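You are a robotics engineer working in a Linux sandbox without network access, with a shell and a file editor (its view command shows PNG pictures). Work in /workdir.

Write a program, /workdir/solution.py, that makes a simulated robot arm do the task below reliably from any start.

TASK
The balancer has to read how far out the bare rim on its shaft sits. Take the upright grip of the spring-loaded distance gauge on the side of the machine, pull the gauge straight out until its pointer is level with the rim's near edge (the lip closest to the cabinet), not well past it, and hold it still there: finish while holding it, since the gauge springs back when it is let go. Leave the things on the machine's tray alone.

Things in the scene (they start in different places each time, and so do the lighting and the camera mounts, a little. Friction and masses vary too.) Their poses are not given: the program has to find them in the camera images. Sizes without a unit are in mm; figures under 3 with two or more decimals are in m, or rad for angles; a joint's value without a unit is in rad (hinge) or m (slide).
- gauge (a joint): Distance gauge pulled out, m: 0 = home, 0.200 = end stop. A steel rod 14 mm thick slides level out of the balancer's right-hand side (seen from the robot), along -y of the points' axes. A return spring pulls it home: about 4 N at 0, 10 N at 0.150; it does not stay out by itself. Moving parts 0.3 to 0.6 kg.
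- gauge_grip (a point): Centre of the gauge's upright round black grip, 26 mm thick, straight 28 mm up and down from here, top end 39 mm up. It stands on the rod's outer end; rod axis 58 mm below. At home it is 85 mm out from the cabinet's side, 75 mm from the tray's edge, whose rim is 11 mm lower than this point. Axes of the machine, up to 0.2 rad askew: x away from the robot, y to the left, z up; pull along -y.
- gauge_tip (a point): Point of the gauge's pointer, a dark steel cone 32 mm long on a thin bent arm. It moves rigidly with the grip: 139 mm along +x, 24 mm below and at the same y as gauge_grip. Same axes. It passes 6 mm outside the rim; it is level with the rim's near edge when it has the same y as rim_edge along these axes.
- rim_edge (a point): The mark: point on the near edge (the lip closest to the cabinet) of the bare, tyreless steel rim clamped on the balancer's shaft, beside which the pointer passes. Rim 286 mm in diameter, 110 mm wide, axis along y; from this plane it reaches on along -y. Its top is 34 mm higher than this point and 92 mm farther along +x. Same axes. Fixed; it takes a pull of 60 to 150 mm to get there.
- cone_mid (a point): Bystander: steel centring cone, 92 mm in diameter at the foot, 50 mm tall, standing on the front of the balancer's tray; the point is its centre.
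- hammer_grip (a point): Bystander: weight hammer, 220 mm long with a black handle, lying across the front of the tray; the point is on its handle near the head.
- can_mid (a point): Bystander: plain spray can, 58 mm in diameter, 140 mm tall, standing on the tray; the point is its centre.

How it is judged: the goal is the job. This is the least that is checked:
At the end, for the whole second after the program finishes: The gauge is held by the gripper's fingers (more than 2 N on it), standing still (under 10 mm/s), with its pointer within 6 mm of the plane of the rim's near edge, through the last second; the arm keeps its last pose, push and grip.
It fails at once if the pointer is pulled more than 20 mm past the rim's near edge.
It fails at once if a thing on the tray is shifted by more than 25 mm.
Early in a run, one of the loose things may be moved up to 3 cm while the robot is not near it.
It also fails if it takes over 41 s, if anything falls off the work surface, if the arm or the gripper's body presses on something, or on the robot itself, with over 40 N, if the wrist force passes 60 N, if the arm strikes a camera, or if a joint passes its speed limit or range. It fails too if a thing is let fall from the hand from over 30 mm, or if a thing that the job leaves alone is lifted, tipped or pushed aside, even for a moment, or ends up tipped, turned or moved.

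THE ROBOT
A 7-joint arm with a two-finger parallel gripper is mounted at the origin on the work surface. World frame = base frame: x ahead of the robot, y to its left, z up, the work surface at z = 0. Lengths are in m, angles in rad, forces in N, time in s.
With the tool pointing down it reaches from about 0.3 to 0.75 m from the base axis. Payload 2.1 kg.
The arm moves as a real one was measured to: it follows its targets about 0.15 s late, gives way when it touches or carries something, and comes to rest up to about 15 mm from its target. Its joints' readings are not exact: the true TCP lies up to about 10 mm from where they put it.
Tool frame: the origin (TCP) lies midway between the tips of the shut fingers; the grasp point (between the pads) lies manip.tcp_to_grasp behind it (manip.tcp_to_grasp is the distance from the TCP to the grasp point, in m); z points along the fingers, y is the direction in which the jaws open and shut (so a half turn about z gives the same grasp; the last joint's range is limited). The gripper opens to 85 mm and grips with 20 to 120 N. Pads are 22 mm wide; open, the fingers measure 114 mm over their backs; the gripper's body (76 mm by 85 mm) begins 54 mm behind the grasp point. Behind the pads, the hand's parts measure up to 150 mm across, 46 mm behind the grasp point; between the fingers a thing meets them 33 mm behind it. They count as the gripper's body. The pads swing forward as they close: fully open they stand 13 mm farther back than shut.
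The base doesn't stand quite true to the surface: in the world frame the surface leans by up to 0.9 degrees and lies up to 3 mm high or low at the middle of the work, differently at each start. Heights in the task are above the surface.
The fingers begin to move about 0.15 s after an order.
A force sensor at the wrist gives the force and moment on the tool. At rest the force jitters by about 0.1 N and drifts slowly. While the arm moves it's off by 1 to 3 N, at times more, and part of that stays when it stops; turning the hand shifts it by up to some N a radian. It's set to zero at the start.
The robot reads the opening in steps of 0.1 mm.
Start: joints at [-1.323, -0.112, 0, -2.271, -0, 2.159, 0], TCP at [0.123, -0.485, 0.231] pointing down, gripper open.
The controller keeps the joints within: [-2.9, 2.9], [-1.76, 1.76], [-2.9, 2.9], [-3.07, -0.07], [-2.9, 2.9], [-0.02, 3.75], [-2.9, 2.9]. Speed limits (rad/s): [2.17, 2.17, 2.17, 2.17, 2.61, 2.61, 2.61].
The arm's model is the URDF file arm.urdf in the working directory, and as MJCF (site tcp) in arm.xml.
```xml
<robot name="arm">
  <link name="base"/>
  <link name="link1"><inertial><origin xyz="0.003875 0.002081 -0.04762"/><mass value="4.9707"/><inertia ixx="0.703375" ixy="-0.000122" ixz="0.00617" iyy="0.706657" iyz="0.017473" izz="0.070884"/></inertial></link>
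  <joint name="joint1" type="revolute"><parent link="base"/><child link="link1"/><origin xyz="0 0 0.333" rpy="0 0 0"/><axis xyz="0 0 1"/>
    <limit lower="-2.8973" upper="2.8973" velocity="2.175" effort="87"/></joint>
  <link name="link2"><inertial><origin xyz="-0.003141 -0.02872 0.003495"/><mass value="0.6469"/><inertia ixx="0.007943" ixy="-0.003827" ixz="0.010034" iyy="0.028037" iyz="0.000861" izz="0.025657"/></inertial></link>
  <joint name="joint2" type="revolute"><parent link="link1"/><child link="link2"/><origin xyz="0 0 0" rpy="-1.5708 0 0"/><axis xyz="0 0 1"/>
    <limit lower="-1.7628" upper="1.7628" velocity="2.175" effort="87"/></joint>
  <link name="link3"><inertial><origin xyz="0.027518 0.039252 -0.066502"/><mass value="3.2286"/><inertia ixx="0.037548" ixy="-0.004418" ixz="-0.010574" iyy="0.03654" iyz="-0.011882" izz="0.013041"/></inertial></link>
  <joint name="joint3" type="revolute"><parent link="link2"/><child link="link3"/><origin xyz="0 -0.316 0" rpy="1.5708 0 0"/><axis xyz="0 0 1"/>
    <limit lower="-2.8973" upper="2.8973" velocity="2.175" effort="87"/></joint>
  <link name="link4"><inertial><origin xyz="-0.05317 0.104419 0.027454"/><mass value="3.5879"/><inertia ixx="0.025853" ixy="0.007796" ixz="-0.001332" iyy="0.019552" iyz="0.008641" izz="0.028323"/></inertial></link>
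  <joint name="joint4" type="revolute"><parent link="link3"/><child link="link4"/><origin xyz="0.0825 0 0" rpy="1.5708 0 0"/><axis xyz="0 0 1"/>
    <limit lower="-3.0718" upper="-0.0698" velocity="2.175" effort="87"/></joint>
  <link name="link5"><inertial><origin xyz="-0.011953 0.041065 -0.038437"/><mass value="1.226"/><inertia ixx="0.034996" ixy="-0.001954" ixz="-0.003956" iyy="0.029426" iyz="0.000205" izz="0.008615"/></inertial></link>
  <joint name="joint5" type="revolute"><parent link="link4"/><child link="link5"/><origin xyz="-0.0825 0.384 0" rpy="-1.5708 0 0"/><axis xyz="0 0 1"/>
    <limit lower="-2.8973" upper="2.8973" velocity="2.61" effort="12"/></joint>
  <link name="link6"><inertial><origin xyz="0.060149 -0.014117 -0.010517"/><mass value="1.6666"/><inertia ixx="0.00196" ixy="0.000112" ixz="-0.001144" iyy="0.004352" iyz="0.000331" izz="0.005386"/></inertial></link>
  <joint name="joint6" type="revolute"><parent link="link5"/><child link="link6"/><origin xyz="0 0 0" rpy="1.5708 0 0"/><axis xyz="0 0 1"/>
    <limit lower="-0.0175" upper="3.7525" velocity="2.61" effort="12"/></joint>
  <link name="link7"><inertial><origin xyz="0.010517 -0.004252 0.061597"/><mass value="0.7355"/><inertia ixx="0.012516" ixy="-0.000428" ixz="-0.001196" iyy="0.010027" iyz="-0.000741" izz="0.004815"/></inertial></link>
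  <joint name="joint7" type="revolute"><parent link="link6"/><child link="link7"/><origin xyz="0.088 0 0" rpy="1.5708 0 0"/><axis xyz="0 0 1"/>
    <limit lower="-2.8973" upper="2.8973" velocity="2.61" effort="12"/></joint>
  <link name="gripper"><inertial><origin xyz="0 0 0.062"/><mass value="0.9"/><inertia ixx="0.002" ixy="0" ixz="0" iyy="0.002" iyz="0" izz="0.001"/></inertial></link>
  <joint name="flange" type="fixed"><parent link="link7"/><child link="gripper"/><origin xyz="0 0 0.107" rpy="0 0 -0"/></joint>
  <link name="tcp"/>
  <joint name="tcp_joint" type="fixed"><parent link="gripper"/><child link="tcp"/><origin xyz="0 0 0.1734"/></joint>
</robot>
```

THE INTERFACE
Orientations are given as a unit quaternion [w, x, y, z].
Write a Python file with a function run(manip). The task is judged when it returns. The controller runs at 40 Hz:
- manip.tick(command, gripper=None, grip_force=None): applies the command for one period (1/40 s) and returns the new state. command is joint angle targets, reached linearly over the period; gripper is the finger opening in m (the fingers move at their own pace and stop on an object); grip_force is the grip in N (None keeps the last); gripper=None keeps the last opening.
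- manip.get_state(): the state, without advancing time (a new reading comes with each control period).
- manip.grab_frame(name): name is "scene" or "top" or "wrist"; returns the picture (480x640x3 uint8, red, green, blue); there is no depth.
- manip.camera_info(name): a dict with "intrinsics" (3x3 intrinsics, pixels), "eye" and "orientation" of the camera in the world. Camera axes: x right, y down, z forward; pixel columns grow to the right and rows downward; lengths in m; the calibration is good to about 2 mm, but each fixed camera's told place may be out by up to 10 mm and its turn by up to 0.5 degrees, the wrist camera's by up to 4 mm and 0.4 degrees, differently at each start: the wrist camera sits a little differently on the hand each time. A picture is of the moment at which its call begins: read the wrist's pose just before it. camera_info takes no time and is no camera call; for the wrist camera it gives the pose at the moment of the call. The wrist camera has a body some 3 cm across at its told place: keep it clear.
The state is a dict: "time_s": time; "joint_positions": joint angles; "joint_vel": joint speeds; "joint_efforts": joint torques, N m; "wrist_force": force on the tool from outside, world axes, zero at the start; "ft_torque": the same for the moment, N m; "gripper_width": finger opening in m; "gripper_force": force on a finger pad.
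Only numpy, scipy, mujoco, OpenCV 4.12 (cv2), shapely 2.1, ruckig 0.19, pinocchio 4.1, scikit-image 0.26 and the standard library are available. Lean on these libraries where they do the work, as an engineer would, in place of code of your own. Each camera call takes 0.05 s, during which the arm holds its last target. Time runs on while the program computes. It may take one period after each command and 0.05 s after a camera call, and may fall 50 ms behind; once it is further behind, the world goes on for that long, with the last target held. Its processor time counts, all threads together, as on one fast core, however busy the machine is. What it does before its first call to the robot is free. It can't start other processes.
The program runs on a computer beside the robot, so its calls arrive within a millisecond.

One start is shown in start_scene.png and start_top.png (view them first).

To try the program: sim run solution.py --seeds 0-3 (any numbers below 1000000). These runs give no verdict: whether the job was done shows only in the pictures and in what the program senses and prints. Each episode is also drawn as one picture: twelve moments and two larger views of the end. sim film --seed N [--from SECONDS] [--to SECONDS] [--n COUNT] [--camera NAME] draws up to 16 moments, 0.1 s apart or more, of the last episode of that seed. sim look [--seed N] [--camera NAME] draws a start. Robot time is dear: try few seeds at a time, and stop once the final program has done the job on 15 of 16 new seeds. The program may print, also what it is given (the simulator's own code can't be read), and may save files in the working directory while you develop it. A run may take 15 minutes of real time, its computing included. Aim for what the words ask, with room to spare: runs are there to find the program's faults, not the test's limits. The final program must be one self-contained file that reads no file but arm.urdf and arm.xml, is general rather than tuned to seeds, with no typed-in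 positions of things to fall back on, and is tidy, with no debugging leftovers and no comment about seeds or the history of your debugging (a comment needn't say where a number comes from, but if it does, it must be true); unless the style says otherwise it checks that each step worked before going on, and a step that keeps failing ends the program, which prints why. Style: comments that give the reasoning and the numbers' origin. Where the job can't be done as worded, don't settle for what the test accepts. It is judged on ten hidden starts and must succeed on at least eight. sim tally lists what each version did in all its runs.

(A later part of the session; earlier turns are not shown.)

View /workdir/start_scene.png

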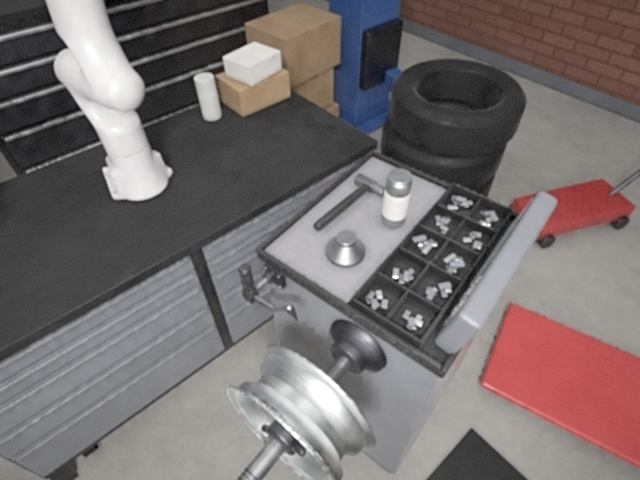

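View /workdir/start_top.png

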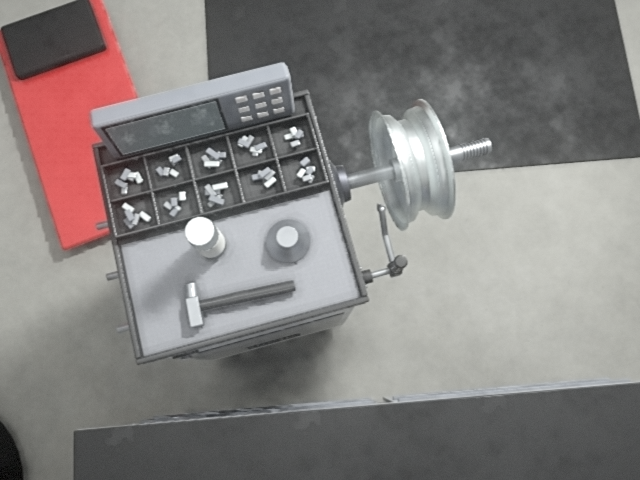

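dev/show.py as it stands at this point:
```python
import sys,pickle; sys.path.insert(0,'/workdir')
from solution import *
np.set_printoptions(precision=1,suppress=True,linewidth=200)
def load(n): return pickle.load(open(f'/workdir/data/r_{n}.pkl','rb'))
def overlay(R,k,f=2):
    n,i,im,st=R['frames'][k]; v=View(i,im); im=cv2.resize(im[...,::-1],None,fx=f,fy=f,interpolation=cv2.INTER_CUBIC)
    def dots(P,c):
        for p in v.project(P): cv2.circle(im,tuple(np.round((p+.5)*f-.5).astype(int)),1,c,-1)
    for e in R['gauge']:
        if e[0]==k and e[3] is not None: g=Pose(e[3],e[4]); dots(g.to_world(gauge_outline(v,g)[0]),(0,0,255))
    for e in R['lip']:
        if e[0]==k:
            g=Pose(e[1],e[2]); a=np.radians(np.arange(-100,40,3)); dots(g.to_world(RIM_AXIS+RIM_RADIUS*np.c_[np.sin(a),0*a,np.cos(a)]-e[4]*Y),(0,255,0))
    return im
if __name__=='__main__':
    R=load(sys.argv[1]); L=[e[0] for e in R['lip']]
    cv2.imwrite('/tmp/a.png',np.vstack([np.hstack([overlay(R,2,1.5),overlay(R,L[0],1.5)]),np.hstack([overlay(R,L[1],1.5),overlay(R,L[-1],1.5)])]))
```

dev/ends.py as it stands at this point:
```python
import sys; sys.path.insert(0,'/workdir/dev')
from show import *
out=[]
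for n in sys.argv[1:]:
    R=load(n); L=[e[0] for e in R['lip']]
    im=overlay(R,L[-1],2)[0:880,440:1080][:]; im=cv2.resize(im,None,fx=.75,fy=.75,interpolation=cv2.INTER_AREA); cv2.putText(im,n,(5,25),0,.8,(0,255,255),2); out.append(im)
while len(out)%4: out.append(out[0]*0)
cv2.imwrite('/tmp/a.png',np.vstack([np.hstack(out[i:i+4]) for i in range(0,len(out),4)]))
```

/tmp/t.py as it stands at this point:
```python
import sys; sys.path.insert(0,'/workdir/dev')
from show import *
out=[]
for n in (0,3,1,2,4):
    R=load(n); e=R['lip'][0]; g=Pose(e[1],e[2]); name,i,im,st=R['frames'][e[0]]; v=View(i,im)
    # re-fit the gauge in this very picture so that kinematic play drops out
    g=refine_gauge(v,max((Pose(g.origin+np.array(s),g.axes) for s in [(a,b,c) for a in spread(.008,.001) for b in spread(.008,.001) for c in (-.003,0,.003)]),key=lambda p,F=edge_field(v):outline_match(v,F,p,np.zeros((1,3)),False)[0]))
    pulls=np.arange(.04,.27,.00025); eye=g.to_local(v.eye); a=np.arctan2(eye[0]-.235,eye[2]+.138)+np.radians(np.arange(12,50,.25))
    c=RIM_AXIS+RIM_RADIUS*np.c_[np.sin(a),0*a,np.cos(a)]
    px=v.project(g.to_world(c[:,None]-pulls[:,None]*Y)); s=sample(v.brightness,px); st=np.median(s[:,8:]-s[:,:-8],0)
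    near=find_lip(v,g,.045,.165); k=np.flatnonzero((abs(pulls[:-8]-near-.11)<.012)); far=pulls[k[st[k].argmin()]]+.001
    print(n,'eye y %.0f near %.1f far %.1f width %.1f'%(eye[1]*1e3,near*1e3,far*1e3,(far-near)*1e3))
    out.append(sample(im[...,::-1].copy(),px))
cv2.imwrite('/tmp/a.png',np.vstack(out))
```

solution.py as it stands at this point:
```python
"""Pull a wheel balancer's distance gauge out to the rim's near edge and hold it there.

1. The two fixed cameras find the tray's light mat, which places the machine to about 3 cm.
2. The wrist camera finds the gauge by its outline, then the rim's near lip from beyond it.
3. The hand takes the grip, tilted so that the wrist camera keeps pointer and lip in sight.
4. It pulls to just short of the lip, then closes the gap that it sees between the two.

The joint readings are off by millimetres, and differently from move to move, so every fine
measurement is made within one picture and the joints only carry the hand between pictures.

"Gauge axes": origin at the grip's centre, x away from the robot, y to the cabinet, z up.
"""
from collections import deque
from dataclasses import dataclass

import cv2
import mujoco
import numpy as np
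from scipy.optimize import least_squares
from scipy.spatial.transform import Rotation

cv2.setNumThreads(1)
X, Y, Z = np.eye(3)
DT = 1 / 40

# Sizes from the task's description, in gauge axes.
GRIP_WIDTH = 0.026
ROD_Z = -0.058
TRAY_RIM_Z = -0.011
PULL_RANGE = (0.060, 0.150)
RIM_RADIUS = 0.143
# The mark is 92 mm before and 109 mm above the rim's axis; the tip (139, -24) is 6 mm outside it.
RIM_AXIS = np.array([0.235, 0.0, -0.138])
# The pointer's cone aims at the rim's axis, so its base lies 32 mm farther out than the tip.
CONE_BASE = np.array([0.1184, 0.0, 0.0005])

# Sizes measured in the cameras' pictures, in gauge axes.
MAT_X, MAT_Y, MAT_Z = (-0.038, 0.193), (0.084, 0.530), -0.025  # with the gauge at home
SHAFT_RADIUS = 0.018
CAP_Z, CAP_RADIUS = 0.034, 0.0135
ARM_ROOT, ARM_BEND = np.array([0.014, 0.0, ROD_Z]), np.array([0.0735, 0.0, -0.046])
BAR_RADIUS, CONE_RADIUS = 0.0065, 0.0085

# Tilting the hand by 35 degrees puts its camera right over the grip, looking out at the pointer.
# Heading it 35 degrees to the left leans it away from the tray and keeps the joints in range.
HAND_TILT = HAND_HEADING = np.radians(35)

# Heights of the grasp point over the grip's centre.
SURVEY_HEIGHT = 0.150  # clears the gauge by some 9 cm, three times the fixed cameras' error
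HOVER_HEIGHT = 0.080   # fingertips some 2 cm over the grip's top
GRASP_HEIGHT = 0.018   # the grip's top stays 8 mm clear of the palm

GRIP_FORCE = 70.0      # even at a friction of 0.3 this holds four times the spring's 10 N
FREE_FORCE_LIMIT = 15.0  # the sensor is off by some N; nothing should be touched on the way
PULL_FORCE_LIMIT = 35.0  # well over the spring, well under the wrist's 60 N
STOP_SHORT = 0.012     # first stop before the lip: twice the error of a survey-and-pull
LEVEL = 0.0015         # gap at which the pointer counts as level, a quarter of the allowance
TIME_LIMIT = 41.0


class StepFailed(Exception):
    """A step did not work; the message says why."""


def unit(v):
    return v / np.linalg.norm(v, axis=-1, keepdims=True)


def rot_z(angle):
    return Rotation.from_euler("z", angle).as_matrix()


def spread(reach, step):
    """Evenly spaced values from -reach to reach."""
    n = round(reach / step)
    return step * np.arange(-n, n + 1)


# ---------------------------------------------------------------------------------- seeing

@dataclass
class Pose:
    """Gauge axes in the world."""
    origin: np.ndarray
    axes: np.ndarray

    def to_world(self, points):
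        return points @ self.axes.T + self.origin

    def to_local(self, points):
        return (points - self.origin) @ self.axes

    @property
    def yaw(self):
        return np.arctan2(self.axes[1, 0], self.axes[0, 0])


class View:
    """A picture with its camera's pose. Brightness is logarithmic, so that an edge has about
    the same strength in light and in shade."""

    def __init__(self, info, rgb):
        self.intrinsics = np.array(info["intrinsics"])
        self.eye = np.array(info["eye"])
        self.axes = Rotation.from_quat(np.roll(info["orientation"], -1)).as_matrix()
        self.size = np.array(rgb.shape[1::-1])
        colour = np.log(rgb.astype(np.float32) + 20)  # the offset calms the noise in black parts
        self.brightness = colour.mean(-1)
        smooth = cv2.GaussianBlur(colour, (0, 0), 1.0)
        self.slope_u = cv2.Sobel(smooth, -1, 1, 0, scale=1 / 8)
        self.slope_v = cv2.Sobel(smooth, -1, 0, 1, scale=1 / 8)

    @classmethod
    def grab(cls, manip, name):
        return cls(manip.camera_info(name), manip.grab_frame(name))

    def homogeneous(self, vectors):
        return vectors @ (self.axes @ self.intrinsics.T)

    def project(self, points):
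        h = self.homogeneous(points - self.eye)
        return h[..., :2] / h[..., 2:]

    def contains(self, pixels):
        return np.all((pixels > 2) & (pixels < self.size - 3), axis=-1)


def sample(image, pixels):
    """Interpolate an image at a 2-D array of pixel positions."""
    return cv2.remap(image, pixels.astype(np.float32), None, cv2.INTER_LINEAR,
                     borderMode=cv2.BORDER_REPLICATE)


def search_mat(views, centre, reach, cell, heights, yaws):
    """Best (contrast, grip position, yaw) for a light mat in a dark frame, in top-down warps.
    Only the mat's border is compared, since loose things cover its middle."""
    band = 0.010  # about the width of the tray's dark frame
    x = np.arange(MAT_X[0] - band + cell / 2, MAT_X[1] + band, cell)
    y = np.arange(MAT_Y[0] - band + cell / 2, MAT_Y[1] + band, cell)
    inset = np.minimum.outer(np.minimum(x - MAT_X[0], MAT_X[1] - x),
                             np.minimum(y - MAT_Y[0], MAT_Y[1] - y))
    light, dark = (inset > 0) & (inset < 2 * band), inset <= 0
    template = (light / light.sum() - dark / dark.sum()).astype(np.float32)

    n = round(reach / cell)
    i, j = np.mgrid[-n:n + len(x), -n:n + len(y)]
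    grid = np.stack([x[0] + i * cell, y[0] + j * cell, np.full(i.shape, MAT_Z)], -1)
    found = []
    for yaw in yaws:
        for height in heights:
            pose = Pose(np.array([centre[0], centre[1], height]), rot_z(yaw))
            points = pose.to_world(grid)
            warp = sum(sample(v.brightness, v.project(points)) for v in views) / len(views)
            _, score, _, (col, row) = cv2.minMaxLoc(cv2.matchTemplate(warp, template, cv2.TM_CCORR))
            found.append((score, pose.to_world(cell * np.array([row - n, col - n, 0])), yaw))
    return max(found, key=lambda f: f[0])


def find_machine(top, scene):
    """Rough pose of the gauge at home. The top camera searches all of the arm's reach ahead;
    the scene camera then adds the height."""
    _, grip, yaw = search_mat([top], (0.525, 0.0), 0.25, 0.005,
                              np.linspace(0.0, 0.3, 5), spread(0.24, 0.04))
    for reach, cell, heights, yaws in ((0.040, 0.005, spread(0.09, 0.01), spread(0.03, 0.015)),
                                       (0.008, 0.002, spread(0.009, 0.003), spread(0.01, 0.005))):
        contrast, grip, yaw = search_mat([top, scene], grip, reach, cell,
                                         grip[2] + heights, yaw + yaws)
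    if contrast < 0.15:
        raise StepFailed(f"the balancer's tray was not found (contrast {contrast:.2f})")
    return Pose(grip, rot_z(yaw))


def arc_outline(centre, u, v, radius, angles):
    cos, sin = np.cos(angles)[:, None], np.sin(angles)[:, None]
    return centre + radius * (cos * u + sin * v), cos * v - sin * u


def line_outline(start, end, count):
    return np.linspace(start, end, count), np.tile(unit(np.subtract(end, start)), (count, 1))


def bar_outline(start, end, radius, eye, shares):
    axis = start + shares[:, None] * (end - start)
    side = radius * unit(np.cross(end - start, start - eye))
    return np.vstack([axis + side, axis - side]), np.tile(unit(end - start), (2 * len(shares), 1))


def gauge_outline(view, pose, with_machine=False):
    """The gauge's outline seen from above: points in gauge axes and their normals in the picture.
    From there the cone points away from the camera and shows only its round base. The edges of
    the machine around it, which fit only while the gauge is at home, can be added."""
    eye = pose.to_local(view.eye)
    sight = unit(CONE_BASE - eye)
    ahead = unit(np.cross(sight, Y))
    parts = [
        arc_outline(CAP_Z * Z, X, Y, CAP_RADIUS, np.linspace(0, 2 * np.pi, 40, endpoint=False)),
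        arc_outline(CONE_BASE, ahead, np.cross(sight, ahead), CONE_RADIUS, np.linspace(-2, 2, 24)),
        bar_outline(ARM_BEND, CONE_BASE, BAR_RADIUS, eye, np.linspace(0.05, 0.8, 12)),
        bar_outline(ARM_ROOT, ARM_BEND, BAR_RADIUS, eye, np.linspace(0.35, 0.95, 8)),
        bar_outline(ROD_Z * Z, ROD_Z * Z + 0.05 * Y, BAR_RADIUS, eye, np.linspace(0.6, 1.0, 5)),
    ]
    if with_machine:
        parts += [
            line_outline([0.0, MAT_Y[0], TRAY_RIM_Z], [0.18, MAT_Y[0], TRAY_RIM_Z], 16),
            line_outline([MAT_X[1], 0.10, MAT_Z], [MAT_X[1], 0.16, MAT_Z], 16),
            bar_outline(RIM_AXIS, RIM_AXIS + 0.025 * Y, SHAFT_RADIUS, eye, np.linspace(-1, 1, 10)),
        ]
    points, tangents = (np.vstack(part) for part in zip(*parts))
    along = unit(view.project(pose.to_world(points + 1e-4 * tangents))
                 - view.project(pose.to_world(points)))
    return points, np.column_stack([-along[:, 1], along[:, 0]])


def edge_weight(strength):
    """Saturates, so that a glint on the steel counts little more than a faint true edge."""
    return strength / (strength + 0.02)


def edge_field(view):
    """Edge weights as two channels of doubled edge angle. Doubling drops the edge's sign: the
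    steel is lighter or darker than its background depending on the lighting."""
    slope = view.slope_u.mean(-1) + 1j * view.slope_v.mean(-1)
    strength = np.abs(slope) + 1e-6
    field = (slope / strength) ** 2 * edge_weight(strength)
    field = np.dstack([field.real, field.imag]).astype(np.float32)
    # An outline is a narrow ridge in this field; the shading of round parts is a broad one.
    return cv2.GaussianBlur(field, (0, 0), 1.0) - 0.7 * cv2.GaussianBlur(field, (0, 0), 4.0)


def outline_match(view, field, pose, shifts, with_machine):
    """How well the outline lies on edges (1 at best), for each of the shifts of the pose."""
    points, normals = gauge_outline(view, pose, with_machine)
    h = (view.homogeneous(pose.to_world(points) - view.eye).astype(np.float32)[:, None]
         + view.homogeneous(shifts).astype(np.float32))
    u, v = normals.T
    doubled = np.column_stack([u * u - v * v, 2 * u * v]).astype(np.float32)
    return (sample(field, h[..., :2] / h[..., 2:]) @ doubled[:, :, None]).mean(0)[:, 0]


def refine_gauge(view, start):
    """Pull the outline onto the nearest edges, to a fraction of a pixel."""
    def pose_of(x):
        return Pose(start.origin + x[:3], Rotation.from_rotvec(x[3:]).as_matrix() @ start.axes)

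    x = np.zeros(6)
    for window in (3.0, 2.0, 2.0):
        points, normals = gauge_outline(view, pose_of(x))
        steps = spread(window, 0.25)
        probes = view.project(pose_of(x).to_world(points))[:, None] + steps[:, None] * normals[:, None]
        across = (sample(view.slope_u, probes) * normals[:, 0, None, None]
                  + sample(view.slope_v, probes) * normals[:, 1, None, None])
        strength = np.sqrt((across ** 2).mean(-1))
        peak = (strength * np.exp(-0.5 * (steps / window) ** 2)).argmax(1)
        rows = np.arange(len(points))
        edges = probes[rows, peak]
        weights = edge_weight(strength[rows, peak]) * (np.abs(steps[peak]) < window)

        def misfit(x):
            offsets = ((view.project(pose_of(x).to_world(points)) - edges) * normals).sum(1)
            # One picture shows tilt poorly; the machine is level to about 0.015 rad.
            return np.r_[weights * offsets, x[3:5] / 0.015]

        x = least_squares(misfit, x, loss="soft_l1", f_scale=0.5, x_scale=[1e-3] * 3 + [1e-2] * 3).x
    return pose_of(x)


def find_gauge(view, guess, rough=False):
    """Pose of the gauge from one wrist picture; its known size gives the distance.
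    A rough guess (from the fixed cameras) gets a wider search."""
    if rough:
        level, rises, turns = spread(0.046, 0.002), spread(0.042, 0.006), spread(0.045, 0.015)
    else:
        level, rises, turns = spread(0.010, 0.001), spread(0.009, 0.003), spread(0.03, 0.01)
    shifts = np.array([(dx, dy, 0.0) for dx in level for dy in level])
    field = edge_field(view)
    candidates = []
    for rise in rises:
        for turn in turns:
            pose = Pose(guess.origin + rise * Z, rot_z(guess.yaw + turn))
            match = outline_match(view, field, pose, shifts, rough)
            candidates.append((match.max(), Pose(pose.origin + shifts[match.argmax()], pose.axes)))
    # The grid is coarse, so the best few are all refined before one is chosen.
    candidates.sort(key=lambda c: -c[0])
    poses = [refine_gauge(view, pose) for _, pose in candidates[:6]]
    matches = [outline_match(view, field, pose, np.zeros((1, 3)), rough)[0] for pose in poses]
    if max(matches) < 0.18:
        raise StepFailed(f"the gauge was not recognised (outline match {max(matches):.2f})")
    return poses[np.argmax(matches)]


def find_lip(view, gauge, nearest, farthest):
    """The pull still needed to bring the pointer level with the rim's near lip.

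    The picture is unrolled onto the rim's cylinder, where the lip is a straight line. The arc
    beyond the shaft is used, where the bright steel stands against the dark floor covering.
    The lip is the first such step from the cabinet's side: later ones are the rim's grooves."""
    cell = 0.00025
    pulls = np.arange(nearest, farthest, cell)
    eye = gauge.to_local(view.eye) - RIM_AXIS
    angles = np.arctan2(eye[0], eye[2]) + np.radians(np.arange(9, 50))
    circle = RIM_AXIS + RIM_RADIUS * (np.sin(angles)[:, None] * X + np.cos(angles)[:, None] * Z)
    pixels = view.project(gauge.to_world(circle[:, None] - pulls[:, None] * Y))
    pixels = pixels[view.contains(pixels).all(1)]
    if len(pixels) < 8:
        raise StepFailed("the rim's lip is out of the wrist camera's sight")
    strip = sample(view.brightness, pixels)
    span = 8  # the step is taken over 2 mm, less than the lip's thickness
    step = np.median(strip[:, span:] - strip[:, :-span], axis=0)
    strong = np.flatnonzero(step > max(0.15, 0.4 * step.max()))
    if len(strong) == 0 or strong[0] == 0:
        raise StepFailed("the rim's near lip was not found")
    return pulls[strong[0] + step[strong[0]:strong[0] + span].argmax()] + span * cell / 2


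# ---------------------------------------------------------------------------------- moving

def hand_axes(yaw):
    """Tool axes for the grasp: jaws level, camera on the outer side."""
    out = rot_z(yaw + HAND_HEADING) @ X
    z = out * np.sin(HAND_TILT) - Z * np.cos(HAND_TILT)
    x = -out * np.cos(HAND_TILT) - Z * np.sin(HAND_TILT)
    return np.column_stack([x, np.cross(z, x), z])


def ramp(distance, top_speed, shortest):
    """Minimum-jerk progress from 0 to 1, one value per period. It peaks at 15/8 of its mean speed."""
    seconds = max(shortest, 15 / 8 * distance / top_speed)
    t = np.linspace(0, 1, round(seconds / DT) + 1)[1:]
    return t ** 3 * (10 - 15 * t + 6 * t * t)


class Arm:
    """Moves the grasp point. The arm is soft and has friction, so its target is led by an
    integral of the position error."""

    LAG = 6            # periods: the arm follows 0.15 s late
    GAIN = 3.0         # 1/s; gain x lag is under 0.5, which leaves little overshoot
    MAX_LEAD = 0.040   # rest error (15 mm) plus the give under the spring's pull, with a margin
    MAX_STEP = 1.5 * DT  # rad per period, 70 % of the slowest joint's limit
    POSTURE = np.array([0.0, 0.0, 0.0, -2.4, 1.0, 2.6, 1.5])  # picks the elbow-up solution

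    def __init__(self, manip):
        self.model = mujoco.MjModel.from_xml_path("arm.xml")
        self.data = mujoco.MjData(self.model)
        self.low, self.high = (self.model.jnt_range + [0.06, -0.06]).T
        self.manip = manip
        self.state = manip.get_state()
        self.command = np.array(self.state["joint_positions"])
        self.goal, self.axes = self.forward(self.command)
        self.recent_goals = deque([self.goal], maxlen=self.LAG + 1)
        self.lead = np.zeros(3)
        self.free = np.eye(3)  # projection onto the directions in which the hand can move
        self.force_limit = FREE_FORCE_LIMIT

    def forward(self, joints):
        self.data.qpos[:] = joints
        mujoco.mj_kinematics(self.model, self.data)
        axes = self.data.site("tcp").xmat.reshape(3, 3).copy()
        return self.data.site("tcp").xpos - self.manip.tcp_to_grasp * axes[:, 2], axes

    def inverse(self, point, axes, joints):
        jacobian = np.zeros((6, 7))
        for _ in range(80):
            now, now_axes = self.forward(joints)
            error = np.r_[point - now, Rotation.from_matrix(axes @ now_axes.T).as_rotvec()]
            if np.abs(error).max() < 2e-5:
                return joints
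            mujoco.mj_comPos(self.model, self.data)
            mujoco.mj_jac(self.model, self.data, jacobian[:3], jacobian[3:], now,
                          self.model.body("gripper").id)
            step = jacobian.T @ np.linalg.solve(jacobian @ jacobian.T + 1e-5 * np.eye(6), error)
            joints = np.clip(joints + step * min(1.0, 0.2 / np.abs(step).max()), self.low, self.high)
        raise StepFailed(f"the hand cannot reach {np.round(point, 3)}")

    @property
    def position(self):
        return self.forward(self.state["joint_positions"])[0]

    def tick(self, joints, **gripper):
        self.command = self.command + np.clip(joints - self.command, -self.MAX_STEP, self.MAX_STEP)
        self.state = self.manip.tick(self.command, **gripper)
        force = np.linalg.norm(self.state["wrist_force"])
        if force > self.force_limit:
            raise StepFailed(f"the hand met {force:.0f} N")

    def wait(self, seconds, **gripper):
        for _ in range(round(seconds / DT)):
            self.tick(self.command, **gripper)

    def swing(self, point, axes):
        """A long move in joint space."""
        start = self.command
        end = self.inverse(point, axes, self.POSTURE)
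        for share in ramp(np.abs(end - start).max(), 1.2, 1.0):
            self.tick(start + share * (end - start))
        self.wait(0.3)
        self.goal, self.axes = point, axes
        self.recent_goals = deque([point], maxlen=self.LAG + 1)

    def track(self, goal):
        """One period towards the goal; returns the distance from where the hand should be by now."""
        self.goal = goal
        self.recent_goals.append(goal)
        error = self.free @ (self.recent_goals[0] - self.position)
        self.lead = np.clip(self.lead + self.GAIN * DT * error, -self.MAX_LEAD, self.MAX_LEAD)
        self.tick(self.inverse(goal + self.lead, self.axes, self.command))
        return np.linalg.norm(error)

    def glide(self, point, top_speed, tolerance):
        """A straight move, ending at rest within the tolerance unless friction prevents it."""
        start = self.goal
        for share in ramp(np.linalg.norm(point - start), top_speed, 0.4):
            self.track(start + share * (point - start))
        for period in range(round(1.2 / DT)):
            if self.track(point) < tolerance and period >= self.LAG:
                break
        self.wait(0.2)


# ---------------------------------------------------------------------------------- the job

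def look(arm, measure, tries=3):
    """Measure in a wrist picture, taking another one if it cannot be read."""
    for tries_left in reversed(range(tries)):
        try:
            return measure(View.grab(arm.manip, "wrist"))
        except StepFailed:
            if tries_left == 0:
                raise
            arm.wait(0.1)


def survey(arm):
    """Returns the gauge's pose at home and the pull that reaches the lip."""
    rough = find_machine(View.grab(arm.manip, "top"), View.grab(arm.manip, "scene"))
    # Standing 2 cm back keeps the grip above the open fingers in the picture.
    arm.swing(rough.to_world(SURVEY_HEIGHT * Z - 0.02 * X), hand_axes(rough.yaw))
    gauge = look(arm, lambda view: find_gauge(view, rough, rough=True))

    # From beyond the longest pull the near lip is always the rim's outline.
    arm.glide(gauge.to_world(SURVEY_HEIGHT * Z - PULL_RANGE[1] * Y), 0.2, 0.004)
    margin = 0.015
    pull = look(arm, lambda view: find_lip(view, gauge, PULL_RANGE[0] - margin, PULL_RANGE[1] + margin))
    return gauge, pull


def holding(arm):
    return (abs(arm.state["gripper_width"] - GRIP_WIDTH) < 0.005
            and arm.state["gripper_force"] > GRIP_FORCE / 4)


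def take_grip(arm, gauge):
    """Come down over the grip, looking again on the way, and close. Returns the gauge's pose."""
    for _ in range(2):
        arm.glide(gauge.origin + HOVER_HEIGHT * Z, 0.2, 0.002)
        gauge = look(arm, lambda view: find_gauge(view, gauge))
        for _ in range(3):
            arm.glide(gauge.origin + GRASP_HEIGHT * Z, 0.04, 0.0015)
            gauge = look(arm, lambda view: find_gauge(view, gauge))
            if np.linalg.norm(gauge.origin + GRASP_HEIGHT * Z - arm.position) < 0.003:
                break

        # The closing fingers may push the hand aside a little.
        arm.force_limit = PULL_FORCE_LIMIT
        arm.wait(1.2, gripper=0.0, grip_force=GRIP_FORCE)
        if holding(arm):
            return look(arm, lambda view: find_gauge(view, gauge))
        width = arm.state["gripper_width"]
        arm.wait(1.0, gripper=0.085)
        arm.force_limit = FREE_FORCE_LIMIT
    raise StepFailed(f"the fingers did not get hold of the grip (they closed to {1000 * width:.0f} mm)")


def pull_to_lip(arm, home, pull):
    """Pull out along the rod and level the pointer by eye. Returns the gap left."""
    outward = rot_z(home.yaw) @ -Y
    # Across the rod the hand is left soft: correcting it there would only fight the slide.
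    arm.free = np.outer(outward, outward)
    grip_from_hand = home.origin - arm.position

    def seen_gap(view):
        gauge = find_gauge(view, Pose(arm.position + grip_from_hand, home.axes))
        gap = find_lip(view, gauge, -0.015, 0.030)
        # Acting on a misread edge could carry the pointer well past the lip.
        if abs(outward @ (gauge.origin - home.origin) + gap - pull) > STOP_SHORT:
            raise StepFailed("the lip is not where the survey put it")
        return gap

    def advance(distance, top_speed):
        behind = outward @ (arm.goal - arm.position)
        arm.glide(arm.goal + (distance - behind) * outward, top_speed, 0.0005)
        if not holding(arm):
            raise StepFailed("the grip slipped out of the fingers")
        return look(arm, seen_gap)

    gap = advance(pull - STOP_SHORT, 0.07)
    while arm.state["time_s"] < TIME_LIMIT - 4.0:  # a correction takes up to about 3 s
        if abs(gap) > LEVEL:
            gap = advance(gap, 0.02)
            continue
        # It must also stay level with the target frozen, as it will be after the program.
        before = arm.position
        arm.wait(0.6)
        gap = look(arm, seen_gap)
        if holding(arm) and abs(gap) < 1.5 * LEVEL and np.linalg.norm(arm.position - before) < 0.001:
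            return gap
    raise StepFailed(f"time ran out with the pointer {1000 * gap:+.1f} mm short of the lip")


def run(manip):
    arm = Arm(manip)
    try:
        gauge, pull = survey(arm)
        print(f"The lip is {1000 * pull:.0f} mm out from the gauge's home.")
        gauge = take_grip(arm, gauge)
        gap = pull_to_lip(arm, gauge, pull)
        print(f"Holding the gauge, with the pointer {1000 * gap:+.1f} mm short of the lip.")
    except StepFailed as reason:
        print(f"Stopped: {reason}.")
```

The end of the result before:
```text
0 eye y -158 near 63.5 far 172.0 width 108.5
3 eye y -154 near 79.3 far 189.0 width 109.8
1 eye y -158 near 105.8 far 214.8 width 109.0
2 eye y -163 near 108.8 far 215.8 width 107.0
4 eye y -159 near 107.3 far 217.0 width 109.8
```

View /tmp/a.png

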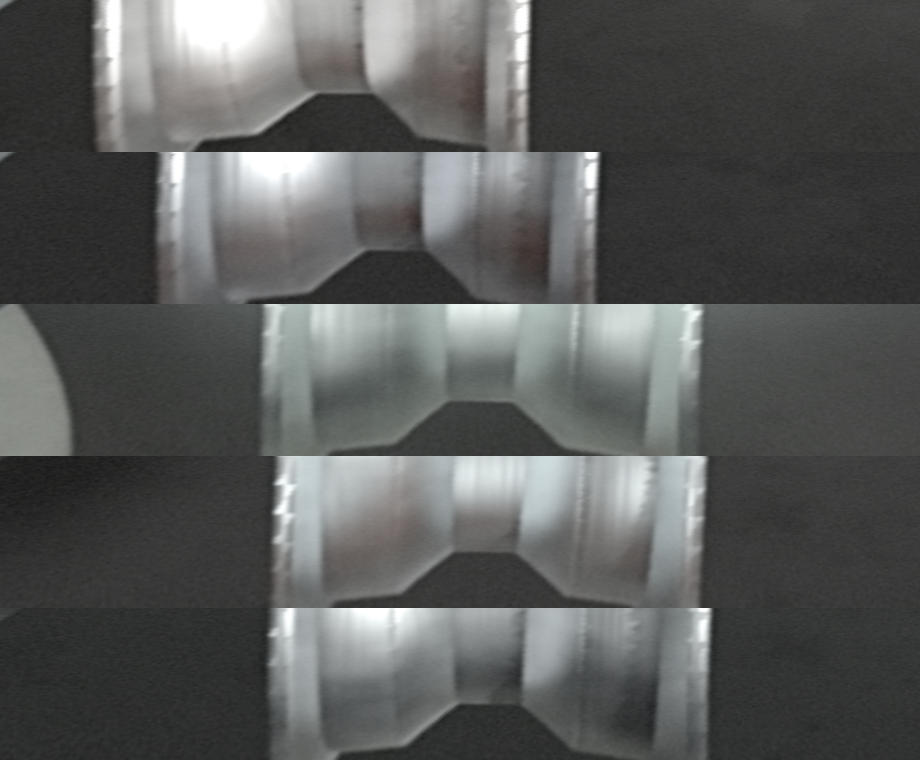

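```bash
cd /workdir; cat > /tmp/t.py <<'E'
import sys,itertools; sys.path.insert(0,'/workdir/dev')
from show import *
np.set_printoptions(precision=2)
for n in range(5):
    R=load(n); o=[]
    for j,e in enumerate(R['gauge']):
        v=View(*R['frames'][e[0]][1:3]); o.append(outline_match(v,edge_field(v),Pose(e[3],e[4]),np.zeros((1,3)),j==0)[0])
    # robustness of first look to coarse error
    e=R['gauge'][0]; v=View(*R['frames'][e[0]][1:3]); rng=np.random.default_rng(n); d=[]
    for _ in range(8):
        g=find_gauge(v,Pose(e[3]+rng.uniform(-.035,.035,3),rot_z(Pose(e[3],e[4]).yaw+rng.uniform(-.035,.035))),True); d.append((g.origin-e[3])*1e3)
    print(n,np.array(o),'first-look spread',np.min(d,0),np.max(d,0))
class Fake:
    tcp_to_grasp=.0187
    def __init__(s): s.q=np.array([-1.323,-.112,0,-2.271,0,2.159,0]); s.Q=[s.q]*6
    def get_state(s): return dict(joint_positions=s.Q[-6],wrist_force=np.zeros(3),time_s=len(s.Q)*DT)
    def tick(s,q,**k): s.Q.append(q); return s.get_state()
for x,y,yaw in itertools.product((.41,.62),(-.08,.13),(-.22,.22)):
    m=Fake(); a=Arm(m); g=Pose(np.array([x,y,.122]),rot_z(yaw))
    try:
        a.swing(g.to_world(SURVEY_HEIGHT*Z-.02*X+[-.01,0,.02]),hand_axes(yaw)); zmin=min(a.forward(q)[0][2] for q in m.Q)
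        for p,s in [((0,-.15,.15),.2),((0,0,.08),.2),((0,0,.018),.04),((0,-.16,.018),.07)]: a.glide(g.to_world(np.array(p)),s,.002)
        Q=np.array(m.Q); print(x,y,yaw,'zmin %.3f'%zmin,'margin',np.minimum(Q-a.low,a.high-Q).min(0)+.06,'v %.2f'%(abs(np.diff(Q,axis=0)).max()/DT))
    except StepFailed as e: print(x,y,yaw,e)
E
python /tmp/t.py
```

```text
0 [0.39 0.38 0.37 0.35 0.3  0.29 0.31 0.3 ] first-look spread [-0.1  -0.02 -1.05] [0.29 0.06 0.46]
1 [0.28 0.27 0.31 0.31 0.29 0.27 0.26 0.26] first-look spread [ 0.11 -0.05 -2.13] [ 0.52  0.49 -0.75]
2 [0.3  0.32 0.38 0.39 0.32 0.28 0.29 0.28] first-look spread [ -0.02  -0.01 -13.01] [2.44 0.67 0.05]
3 [0.42 0.38 0.36 0.3  0.27 0.29 0.29] first-look spread [-0.02 -0.03 -0.17] [ 0.01 -0.    0.06]
4 [0.39 0.39 0.37 0.38 0.32 0.33 0.29 0.29] first-look spread [-0.24 -0.1   0.85] [ 0.07 -0.03  1.92]
0.41 -0.08 -0.22 zmin 0.250 margin [1.57 0.93 2.32 0.15 1.44 0.85 0.93] v 1.20
0.41 -0.08 0.22 zmin 0.250 margin [1.57 1.13 2.44 0.31 1.86 1.21 1.39] v 1.20
0.41 0.13 -0.22 the hand cannot reach [0.38 0.07 0.28]
0.41 0.13 0.22 zmin 0.250 margin [1.57 0.97 2.67 0.18 1.31 0.89 0.97] v 1.20
0.62 -0.08 -0.22 zmin 0.250 margin [1.57 1.47 2.67 0.72 1.64 0.91 0.89] v 1.20
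0.62 -0.08 0.22 zmin 0.250 margin [1.57 1.21 2.66 0.8  1.86 1.28 1.36] v 1.20
0.62 0.13 -0.22 zmin 0.250 margin [1.57 1.45 2.35 0.64 1.57 0.55 0.28] v 1.20
0.62 0.13 0.22 zmin 0.250 margin [1.57 1.4  2.76 0.79 1.76 0.97 1.03] v 1.20
```

```bash
cd /workdir; cat > /tmp/t2.py <<'E'
import sys,itertools; sys.path.insert(0,'/workdir/dev')
from show import *
import solution as S
np.set_printoptions(precision=2)
class Fake:
    tcp_to_grasp=.0187
    def __init__(s): s.q=np.array([-1.323,-.112,0,-2.271,0,2.159,0]); s.Q=[s.q]*6
    def get_state(s): return dict(joint_positions=s.Q[-6],wrist_force=np.zeros(3),time_s=len(s.Q)*DT)
    def tick(s,q,**k): s.Q.append(q); return s.get_state()
for head,post in [(35,[0,0,0,-2.4,1,2.6,1.5]),(35,[-.3,0,0,-2.4,1.3,2.6,1.2]),(40,[-.3,0,0,-2.4,1.3,2.6,1.2])]:
  S.HAND_HEADING=np.radians(head); Arm.POSTURE=np.array(post,float); print(head,post)
  for x,y,yaw in [(.41,.13,-.22),(.42,.09,-.22),(.41,-.08,-.22),(.5,.13,-.22),(.62,.13,-.22),(.62,-.08,.22)]:
    m=Fake(); a=Arm(m); g=Pose(np.array([x,y,.122]),rot_z(yaw))
    try:
        a.swing(g.to_world(SURVEY_HEIGHT*Z-.02*X+[-.01,0,.02]),hand_axes(yaw)); q0=m.Q[-1]
        for p,s in [((0,-.15,.15),.2),((0,0,.08),.2),((0,0,.018),.04),((0,-.16,.018),.07)]: a.glide(g.to_world(np.array(p)),s,.002)
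        Q=np.array(m.Q); print('  ',x,y,yaw,q0,'margin',np.minimum(Q-a.low,a.high-Q).min(0)+.06,'v %.2f'%(abs(np.diff(Q[len(Q)//3:],axis=0)).max()/DT))
    except StepFailed as e: print('  ',x,y,yaw,e,len(m.Q),m.Q[-1])
E
python /tmp/t2.py
```

```text
35 [0, 0, 0, -2.4, 1, 2.6, 1.5]
   0.41 0.13 -0.22 the hand cannot reach [0.38 0.07 0.28] 201 [-0.07 -0.93  0.34 -3.01  0.78  2.61  2.38]
   0.42 0.09 -0.22 [-0.07 -0.88  0.38 -2.96  0.79  2.63  2.41] margin [1.57 0.88 2.52 0.07 0.69 0.58 0.48] v 1.05
   0.41 -0.08 -0.22 [-0.33 -0.83 -0.01 -2.92  0.65  2.47  1.97] margin [1.57 0.93 2.32 0.15 1.44 0.85 0.93] v 0.48
   0.5 0.13 -0.22 [-0.06 -0.5   0.41 -2.74  0.71  2.82  2.49] margin [1.57 1.25 2.49 0.29 0.83 0.58 0.4 ] v 0.69
   0.62 0.13 -0.22 [ 0.01 -0.11  0.24 -2.41  0.43  2.88  2.62] margin [1.57 1.45 2.35 0.64 1.57 0.55 0.28] v 0.58
   0.62 -0.08 0.22 [-0.15 -0.   -0.16 -2.15  0.75  2.28  1.53] margin [1.57 1.21 2.66 0.8  1.86 1.28 1.36] v 0.52
35 [-0.3, 0, 0, -2.4, 1.3, 2.6, 1.2]
   0.41 0.13 -0.22 the hand cannot reach [ 0.38 -0.    0.27] 257 [-0.29 -0.88  0.24 -3.01  0.88  2.54  2.02]
   0.42 0.09 -0.22 [-0.2  -0.92  0.5  -2.94  0.94  2.55  2.32] margin [1.57 0.85 2.4  0.1  0.78 0.69 0.58] v 0.62
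   0.41 -0.08 -0.22 [-0.45 -0.83  0.11 -2.91  0.77  2.41  1.89] margin [1.57 0.93 2.59 0.16 1.39 0.92 1.01] v 0.50
   0.5 0.13 -0.22 [-0.22 -0.54  0.57 -2.72  0.87  2.76  2.38] margin [1.57 1.22 2.33 0.31 0.79 0.57 0.52] v 0.69
   0.62 0.13 -0.22 [-0.21 -0.12  0.46 -2.4   0.5   2.87  2.57] margin [1.57 1.43 1.81 0.63 2.04 0.5  0.33] v 0.50
   0.62 -0.08 0.22 [-0.31 -0.   -0.   -2.15  0.75  2.28  1.53] margin [1.57 1.22 2.81 0.8  1.91 1.24 1.36] v 0.51
40 [-0.3, 0, 0, -2.4, 1.3, 2.6, 1.2]
   0.41 0.13 -0.22 [-0.13 -0.92  0.54 -2.94  0.97  2.54  2.31] margin [1.57 0.83 2.36 0.07 0.78 0.7  0.58] v 0.64
   0.42 0.09 -0.22 [-0.18 -0.89  0.44 -2.93  0.94  2.52  2.2 ] margin [1.57 0.87 2.45 0.11 0.94 0.75 0.7 ] v 0.63
   0.41 -0.08 -0.22 [-0.45 -0.79  0.07 -2.88  0.75  2.36  1.79] margin [1.57 0.97 2.58 0.19 1.5  0.99 1.1 ] v 0.47
   0.5 0.13 -0.22 [-0.18 -0.52  0.5  -2.71  0.9   2.73  2.25] margin [1.57 1.24 2.4  0.33 1.02 0.65 0.64] v 0.49
   0.62 0.13 -0.22 [-0.16 -0.11  0.4  -2.38  0.6   2.82  2.39] margin [1.57 1.45 2.3  0.67 1.65 0.59 0.51] v 0.40
   0.62 -0.08 0.22 [-0.32  0.02 -0.01 -2.11  0.74  2.21  1.47] margin [1.57 1.19 2.81 0.8  1.96 1.31 1.43] v 0.54
```

```bash
cd /workdir; python - <<'E'
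s=open('solution.py').read()
def rep(a,b):
    global s
    assert s.count(a)==1,a
    s=s.replace(a,b)
rep('''# Tilting the hand by 35 degrees puts its camera right over the grip, looking out at the pointer.
# Heading it 35 degrees to the left leans it away from the tray and keeps the joints in range.
HAND_TILT = HAND_HEADING = np.radians(35)
''','''HAND_TILT = np.radians(33)     # puts the wrist camera over the grip, looking out at the pointer
HAND_HEADING = np.radians(40)  # to the left: leans the hand away from the tray, eases the elbow
''')
rep("POSTURE = np.array([0.0, 0.0, 0.0, -2.4, 1.0, 2.6, 1.5])  # picks the elbow-up solution","POSTURE = np.array([-0.3, 0.0, 0.0, -2.4, 1.3, 2.6, 1.2])  # first guess: elbow up, hand tilted")
rep('''def find_gauge(view, guess, rough=False):
    """Pose of the gauge from one wrist picture; its known size gives the distance.
    A rough guess (from the fixed cameras) gets a wider search."""
    if rough:
        level, rises, turns = spread(0.046, 0.002), spread(0.042, 0.006), spread(0.045, 0.015)
    else:
        level, rises, turns = spread(0.010, 0.001), spread(0.009, 0.003), spread(0.03, 0.01)
    shifts = np.array([(dx, dy, 0.0) for dx in level for dy in level])
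''','''@dataclass
class Search:
    """The offsets from a guess at which the gauge's outline is tried."""
    level: np.ndarray
    rises: np.ndarray
    turns: np.ndarray
    with_machine: bool = False


# From the fixed cameras' guess. Over so wide a range the gauge's own shading could pass for its
# outline at another distance; the machine's edges rule that out.
WIDE = Search(spread(0.046, 0.002), spread(0.042, 0.006), spread(0.045, 0.015), with_machine=True)
# From an earlier wrist picture, which is least sure of the distance.
NEAR = Search(spread(0.010, 0.001), spread(0.018, 0.003), spread(0.03, 0.01))
# While the gauge is held, and so moves with the hand.
HELD = Search(spread(0.005, 0.001), spread(0.002, 0.002), spread(0.03, 0.01))


def find_gauge(view, guess, search):
    """Pose of the gauge from one wrist picture; its known size gives the distance."""
    shifts = np.array([(dx, dy, 0.0) for dx in search.level for dy in search.level])
''')
rep("for rise in rises:\n        for turn in turns:","for rise in search.rises:\n        for turn in search.turns:")
rep("shifts, rough)","shifts, search.with_machine)")
rep('''    matches = [outline_match(view, field, pose, np.zeros((1, 3)), rough)[0] for pose in poses]
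    if max(matches) < 0.18:
''','''    matches = [outline_match(view, field, pose, np.zeros((1, 3)), search.with_machine)[0]
               for pose in poses]
    if max(matches) < MIN_OUTLINE_MATCH:
''')
rep("if contrast < 0.15:","if contrast < MIN_MAT_CONTRAST:")
rep("step > max(0.15, 0.4 * step.max())","step > max(MIN_LIP_STEP, 0.4 * step.max())")
rep('''TIME_LIMIT = 41.0
''','''TIME_LIMIT = 41.0

# Least scores that count as a sighting, well under those of true ones (0.35, 0.25, 0.4 and up).
MIN_MAT_CONTRAST, MIN_OUTLINE_MATCH, MIN_LIP_STEP = 0.15, 0.17, 0.15
''')
rep('''    # Standing 2 cm back keeps the grip above the open fingers in the picture.
    arm.swing(rough.to_world(SURVEY_HEIGHT * Z - 0.02 * X), hand_axes(rough.yaw))
    gauge = look(arm, lambda view: find_gauge(view, rough, rough=True))
''','''    arm.swing(rough.origin + SURVEY_HEIGHT * Z, hand_axes(rough.yaw))
    gauge = look(arm, find_gauge, rough, WIDE)
''')
rep("look(arm, lambda view: find_lip(view, gauge, PULL_RANGE[0] - margin, PULL_RANGE[1] + margin))","look(arm, find_lip, gauge, PULL_RANGE[0] - margin, PULL_RANGE[1] + margin)")
s=s.replace("look(arm, lambda view: find_gauge(view, gauge))","look(arm, find_gauge, gauge, NEAR)")
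rep("def look(arm, measure, tries=3):","def look(arm, measure, *args, tries=3):")
rep('measure(View.grab(arm.manip, "wrist"))','measure(View.grab(arm.manip, "wrist"), *args)')
rep("home.axes))\n","home.axes), HELD)\n")
rep('''        for _ in range(3):
            arm.glide(gauge.origin + GRASP_HEIGHT * Z, 0.04, 0.0015)
            gauge = look(arm, find_gauge, gauge, NEAR)
            if np.linalg.norm(gauge.origin + GRASP_HEIGHT * Z - arm.position) < 0.003:
                break
''','''        for _ in range(3):
            # Slowly, as the joints' friction bends a fast descent by up to a centimetre.
            arm.glide(gauge.origin + GRASP_HEIGHT * Z, 0.04, 0.0015)
            gauge = look(arm, find_gauge, gauge, NEAR)
            miss = np.linalg.norm(gauge.origin + GRASP_HEIGHT * Z - arm.position)
            if miss < 0.003:
                break
        if miss > 0.007:  # with the camera's own 4 mm, this is the half width of a pad
            raise StepFailed(f"the hand stays {1000 * miss:.0f} mm off the grip")
''')
rep('''    """How well the outline lies on edges (1 at best), for each of the shifts of the pose."""''','''    """How well the outline lies on edges, for each of the shifts of the pose."""''')
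open('solution.py','w').write(s)
E
cat > /tmp/t3.py <<'E'
import sys; sys.path.insert(0,'/workdir/dev')
from show import *
for n in range(5):
    R=load(n); o=[]
    for k,o_,ax,a,r in R['lip']:
        v=View(*R['frames'][k][1:3]); g=Pose(o_,ax); eye=g.to_local(v.eye)-RIM_AXIS
        an=np.arctan2(eye[0],eye[2])+np.radians(np.arange(9,50)); c=RIM_AXIS+RIM_RADIUS*np.c_[np.sin(an),0*an,np.cos(an)]
        px=v.project(g.to_world(c[:,None]-np.arange(*a,.00025)[:,None]*Y)); px=px[v.contains(px).all(1)]; s=sample(v.brightness,px); st=np.median(s[:,8:]-s[:,:-8],0); i=int((r-a[0])/.00025)-4
        o.append('rows %d lip %.2f max %.2f before %.2f'%(len(px),st[i],st.max(),st[:i-12].max()))
    print(n,o)
E
python /tmp/t3.py; sed -i 's/for head,post in .*/for head,post in [(40,[-.3,0,0,-2.4,1.3,2.6,1.2])]:/; s/-.02\*X//' /tmp/t2.py; python /tmp/t2.py
cat solution.py dev/rec.py > dev/r.py; for s in 4 6 7; do sim run dev/r.py --seeds $s; done; python dev/ends.py 5 6 7
```

View /tmp/a.png

```text
0 ['rows 41 lip 0.77 max 0.77 before 0.02', 'rows 10 lip 1.06 max 1.06 before 0.04', 'rows 11 lip 1.04 max 1.04 before 0.03', 'rows 11 lip 1.04 max 1.04 before 0.05']
1 ['rows 41 lip 0.56 max 0.56 before 0.03', 'rows 11 lip 0.80 max 0.80 before 0.03', 'rows 11 lip 0.80 max 0.80 before 0.02', 'rows 11 lip 0.78 max 0.78 before 0.03']
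2 ['rows 41 lip 0.81 max 0.81 before 0.02', 'rows 10 lip 0.95 max 0.95 before 0.04', 'rows 10 lip 0.93 max 0.93 before 0.02', 'rows 11 lip 0.92 max 0.92 before 0.01']
3 ['rows 41 lip 0.81 max 0.81 before 0.02', 'rows 11 lip 1.12 max 1.12 before 0.03', 'rows 12 lip 1.05 max 1.05 before 0.05', 'rows 12 lip 1.07 max 1.07 before 0.04']
4 ['rows 41 lip 0.70 max 0.70 before 0.02', 'rows 10 lip 0.90 max 0.90 before 0.03', 'rows 10 lip 0.92 max 0.92 before 0.03', 'rows 10 lip 0.93 max 0.93 before 0.02']
40 [-0.3, 0, 0, -2.4, 1.3, 2.6, 1.2]
   0.41 0.13 -0.22 [-0.17 -0.82  0.52 -2.87  0.91  2.55  2.32] margin [1.57 0.89 2.37 0.09 0.94 0.67 0.58] v 0.61
   0.42 0.09 -0.22 [-0.21 -0.79  0.43 -2.86  0.88  2.54  2.21] margin [1.57 0.96 2.46 0.13 1.08 0.72 0.69] v 0.57
   0.41 -0.08 -0.22 [-0.43 -0.7   0.08 -2.82  0.72  2.39  1.83] margin [1.57 1.06 2.59 0.2  1.58 0.97 1.07] v 0.43
   0.5 0.13 -0.22 [-0.21 -0.45  0.49 -2.64  0.79  2.71  2.31] margin [1.57 1.28 2.4  0.34 1.24 0.63 0.59] v 0.48
   0.62 0.13 -0.22 [-0.15 -0.05  0.36 -2.3   0.47  2.78  2.48] margin [1.57 1.46 2.3  0.69 1.81 0.62 0.42] v 0.39
   0.62 -0.08 0.22 [-0.3   0.07  0.   -2.04  0.69  2.21  1.53] margin [1.57 1.2  2.82 0.8  2.02 1.3  1.37] v 0.54
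seed 4: ran (21.31 s, 1.38 s of it while the program computed)
  peaks (forces smoothed over 0.04 s; joint_speed as a share of its limit): {'wrist_N': 20.2, 'joint_speed': 0.46}
  printed:
      t3.9 gauge [507.7  56.9 125.5] d [ 11.3 -16.6 -11.5] yaw -0.154 up [-0.002  0.013] F [ 0.1  1.1 -0.1] w 85.3 0
         lip 118.5
    The lip is 119 mm out from the gauge's home.
      t9.6 gauge [507.4  58.2 126.8] d [-0.3  1.4  1.4] yaw -0.150 up [-0.002  0.011] F [0.2 0.6 0.3] w 85.3 0
      t13.1 gauge [507.   59.8 124.3] d [-0.4  1.6 -2.5] yaw -0.160 up [ 0.001 -0.001] F [0.1 0.7 0. ] w 85.3 0
      t14.4 gauge [507.1  59.7 124.7] d [ 0.1 -0.2  0.3] yaw -0.158 up [ 0.004 -0.002] F [-3.8  3.1  0.7] w 24.3 68
      t17.8 gauge [488.3 -45.3 124.9] d [ 0.1 -0.1  0.5] yaw -0.154 up [0.002 0.006] F [-12.7  11.5  10.5] w 24.3 69
         lip 10.5
      t19.2 gauge [486.3 -56.2 124.4] d [ 0.1 -0.2 -0.1] yaw -0.149 up [0.002 0.01 ] F [-10.2  11.4   9.7] w 24.3 69
         lip 0.3
      t19.8 gauge [486.2 -56.1 124.4] d [ 0.1 -0.2 -0.1] yaw -0.150 up [0.002 0.011] F [-10.1  11.4   9.4] w 24.3 69
         lip 0.5
    Holding the gauge, with the pointer +0.5 mm short of the lip.
    rec 5
seed 4 drawn, picture: /workdir/pics/film_11_4.png
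1 run
seed 6: ran (19.87 s, 1.47 s of it while the program computed)
  peaks (forces smoothed over 0.04 s; joint_speed as a share of its limit): {'wrist_N': 18.33, 'joint_speed': 0.45}
  printed:
      t3.5 gauge [506.   -0.4 130. ] d [  2.5 -14.2  -3. ] yaw -0.037 up [0.014 0.012] F [ 0.6 -0.9  0.4] w 85.3 0
         lip 95.8
    The lip is 96 mm out from the gauge's home.
      t8.2 gauge [505.1   1.5 125.4] d [-0.9  1.8 -4.5] yaw -0.035 up [0.02  0.009] F [ 0.  -0.7  0.6] w 85.3 0
      t11.9 gauge [505.3   2.9 125.7] d [0.2 1.4 0.3] yaw -0.037 up [0.012 0.007] F [ 0.6 -0.7  0.5] w 85.3 0
      t13.4 gauge [505.6   2.7 126.7] d [ 0.3 -0.2  0.9] yaw -0.033 up [0.006 0.011] F [-10.3   1.9   9.1] w 24.2 68
      t16.2 gauge [500.2 -81.  126.5] d [-0.  -0.2  0.2] yaw -0.030 up [0.009 0.017] F [-5.7  7.5  3. ] w 24.1 69
         lip 11.0
      t17.7 gauge [499.5 -92.1 126.5] d [-0.  -0.1  0.2] yaw -0.030 up [0.01  0.014] F [-6.3  7.6  3.2] w 24.1 69
         lip 0.0
      t18.4 gauge [499.5 -92.1 126.3] d [-0.  -0.1  0. ] yaw -0.030 up [0.009 0.013] F [-6.5  7.8  3.3] w 24.1 69
         lip -0.2
    Holding the gauge, with the pointer -0.2 mm short of the lip.
    rec 6
seed 6 drawn, picture: /workdir/pics/film_12_6.png
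1 run
seed 7: ran (23.33 s, 1.71 s of it while the program computed)
  peaks (forces smoothed over 0.04 s; joint_speed as a share of its limit): {'wrist_N': 16.29, 'joint_speed': 0.45}
  printed:
      t3.9 gauge [494.7 102.6 126.6] d [  1.4 -10.1 -10.4] yaw -0.098 up [-0.01  0.  ] F [-0.5 -1.  -0.3] w 85.3 0
         lip 74.3
    The lip is 74 mm out from the gauge's home.
      t9.9 gauge [494.1 104.7 124.9] d [-0.6  2.1 -1.7] yaw -0.094 up [-0.017 -0.001] F [-0.2 -0.5  0.1] w 85.3 0
      t13.5 gauge [493.8 105.9 123.7] d [-0.3  1.2 -1.2] yaw -0.093 up [-0.014 -0.006] F [-0.1 -0.9  0.3] w 85.3 0
      t14.9 gauge [493.8 108.8 107.9] d [ -0.    2.9 -15.8] yaw -0.109 up [-0.001  0.004] F [-3.7 -0.1  1.1] w 24.1 68
      t17.1 gauge [483.6  45.2 109.2] d [-2.7 -1.7  2.5] yaw -0.094 up [ 0.006 -0.012] F [-10.6   7.    8.2] w 24.1 69
         lip 10.0
      t18.6 gauge [482.2  35.  108. ] d [-2.8 -1.5  1.5] yaw -0.097 up [ 0.002 -0.013] F [-11.1   7.4   8.4] w 24.1 69
         lip -1.2
      t19.3 gauge [485.   36.9 106.5] d [-0.   0.4 -0. ] yaw -0.115 up [-0.001  0.004] F [-11.1   7.4   8.4] w 24.1 69
         lip -2.7
      t21.2 gauge [485.4  39.2 106.4] d [ 0.1  0.2 -0.3] yaw -0.112 up [0. 0.] F [-1.1  5.6 -1. ] w 24.1 68
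         lip 0.0
      t21.8 gauge [482.7  37.4 109.1] d [-2.5 -1.7  2.5] yaw -0.096 up [-0.001 -0.015] F [-1.   5.7 -1.1] w 24.1 68
         lip 1.3
    Holding the gauge, with the pointer +1.3 mm short of the lip.
    rec 7
seed 7 drawn, picture: /workdir/pics/film_13_7.png
1 run
```

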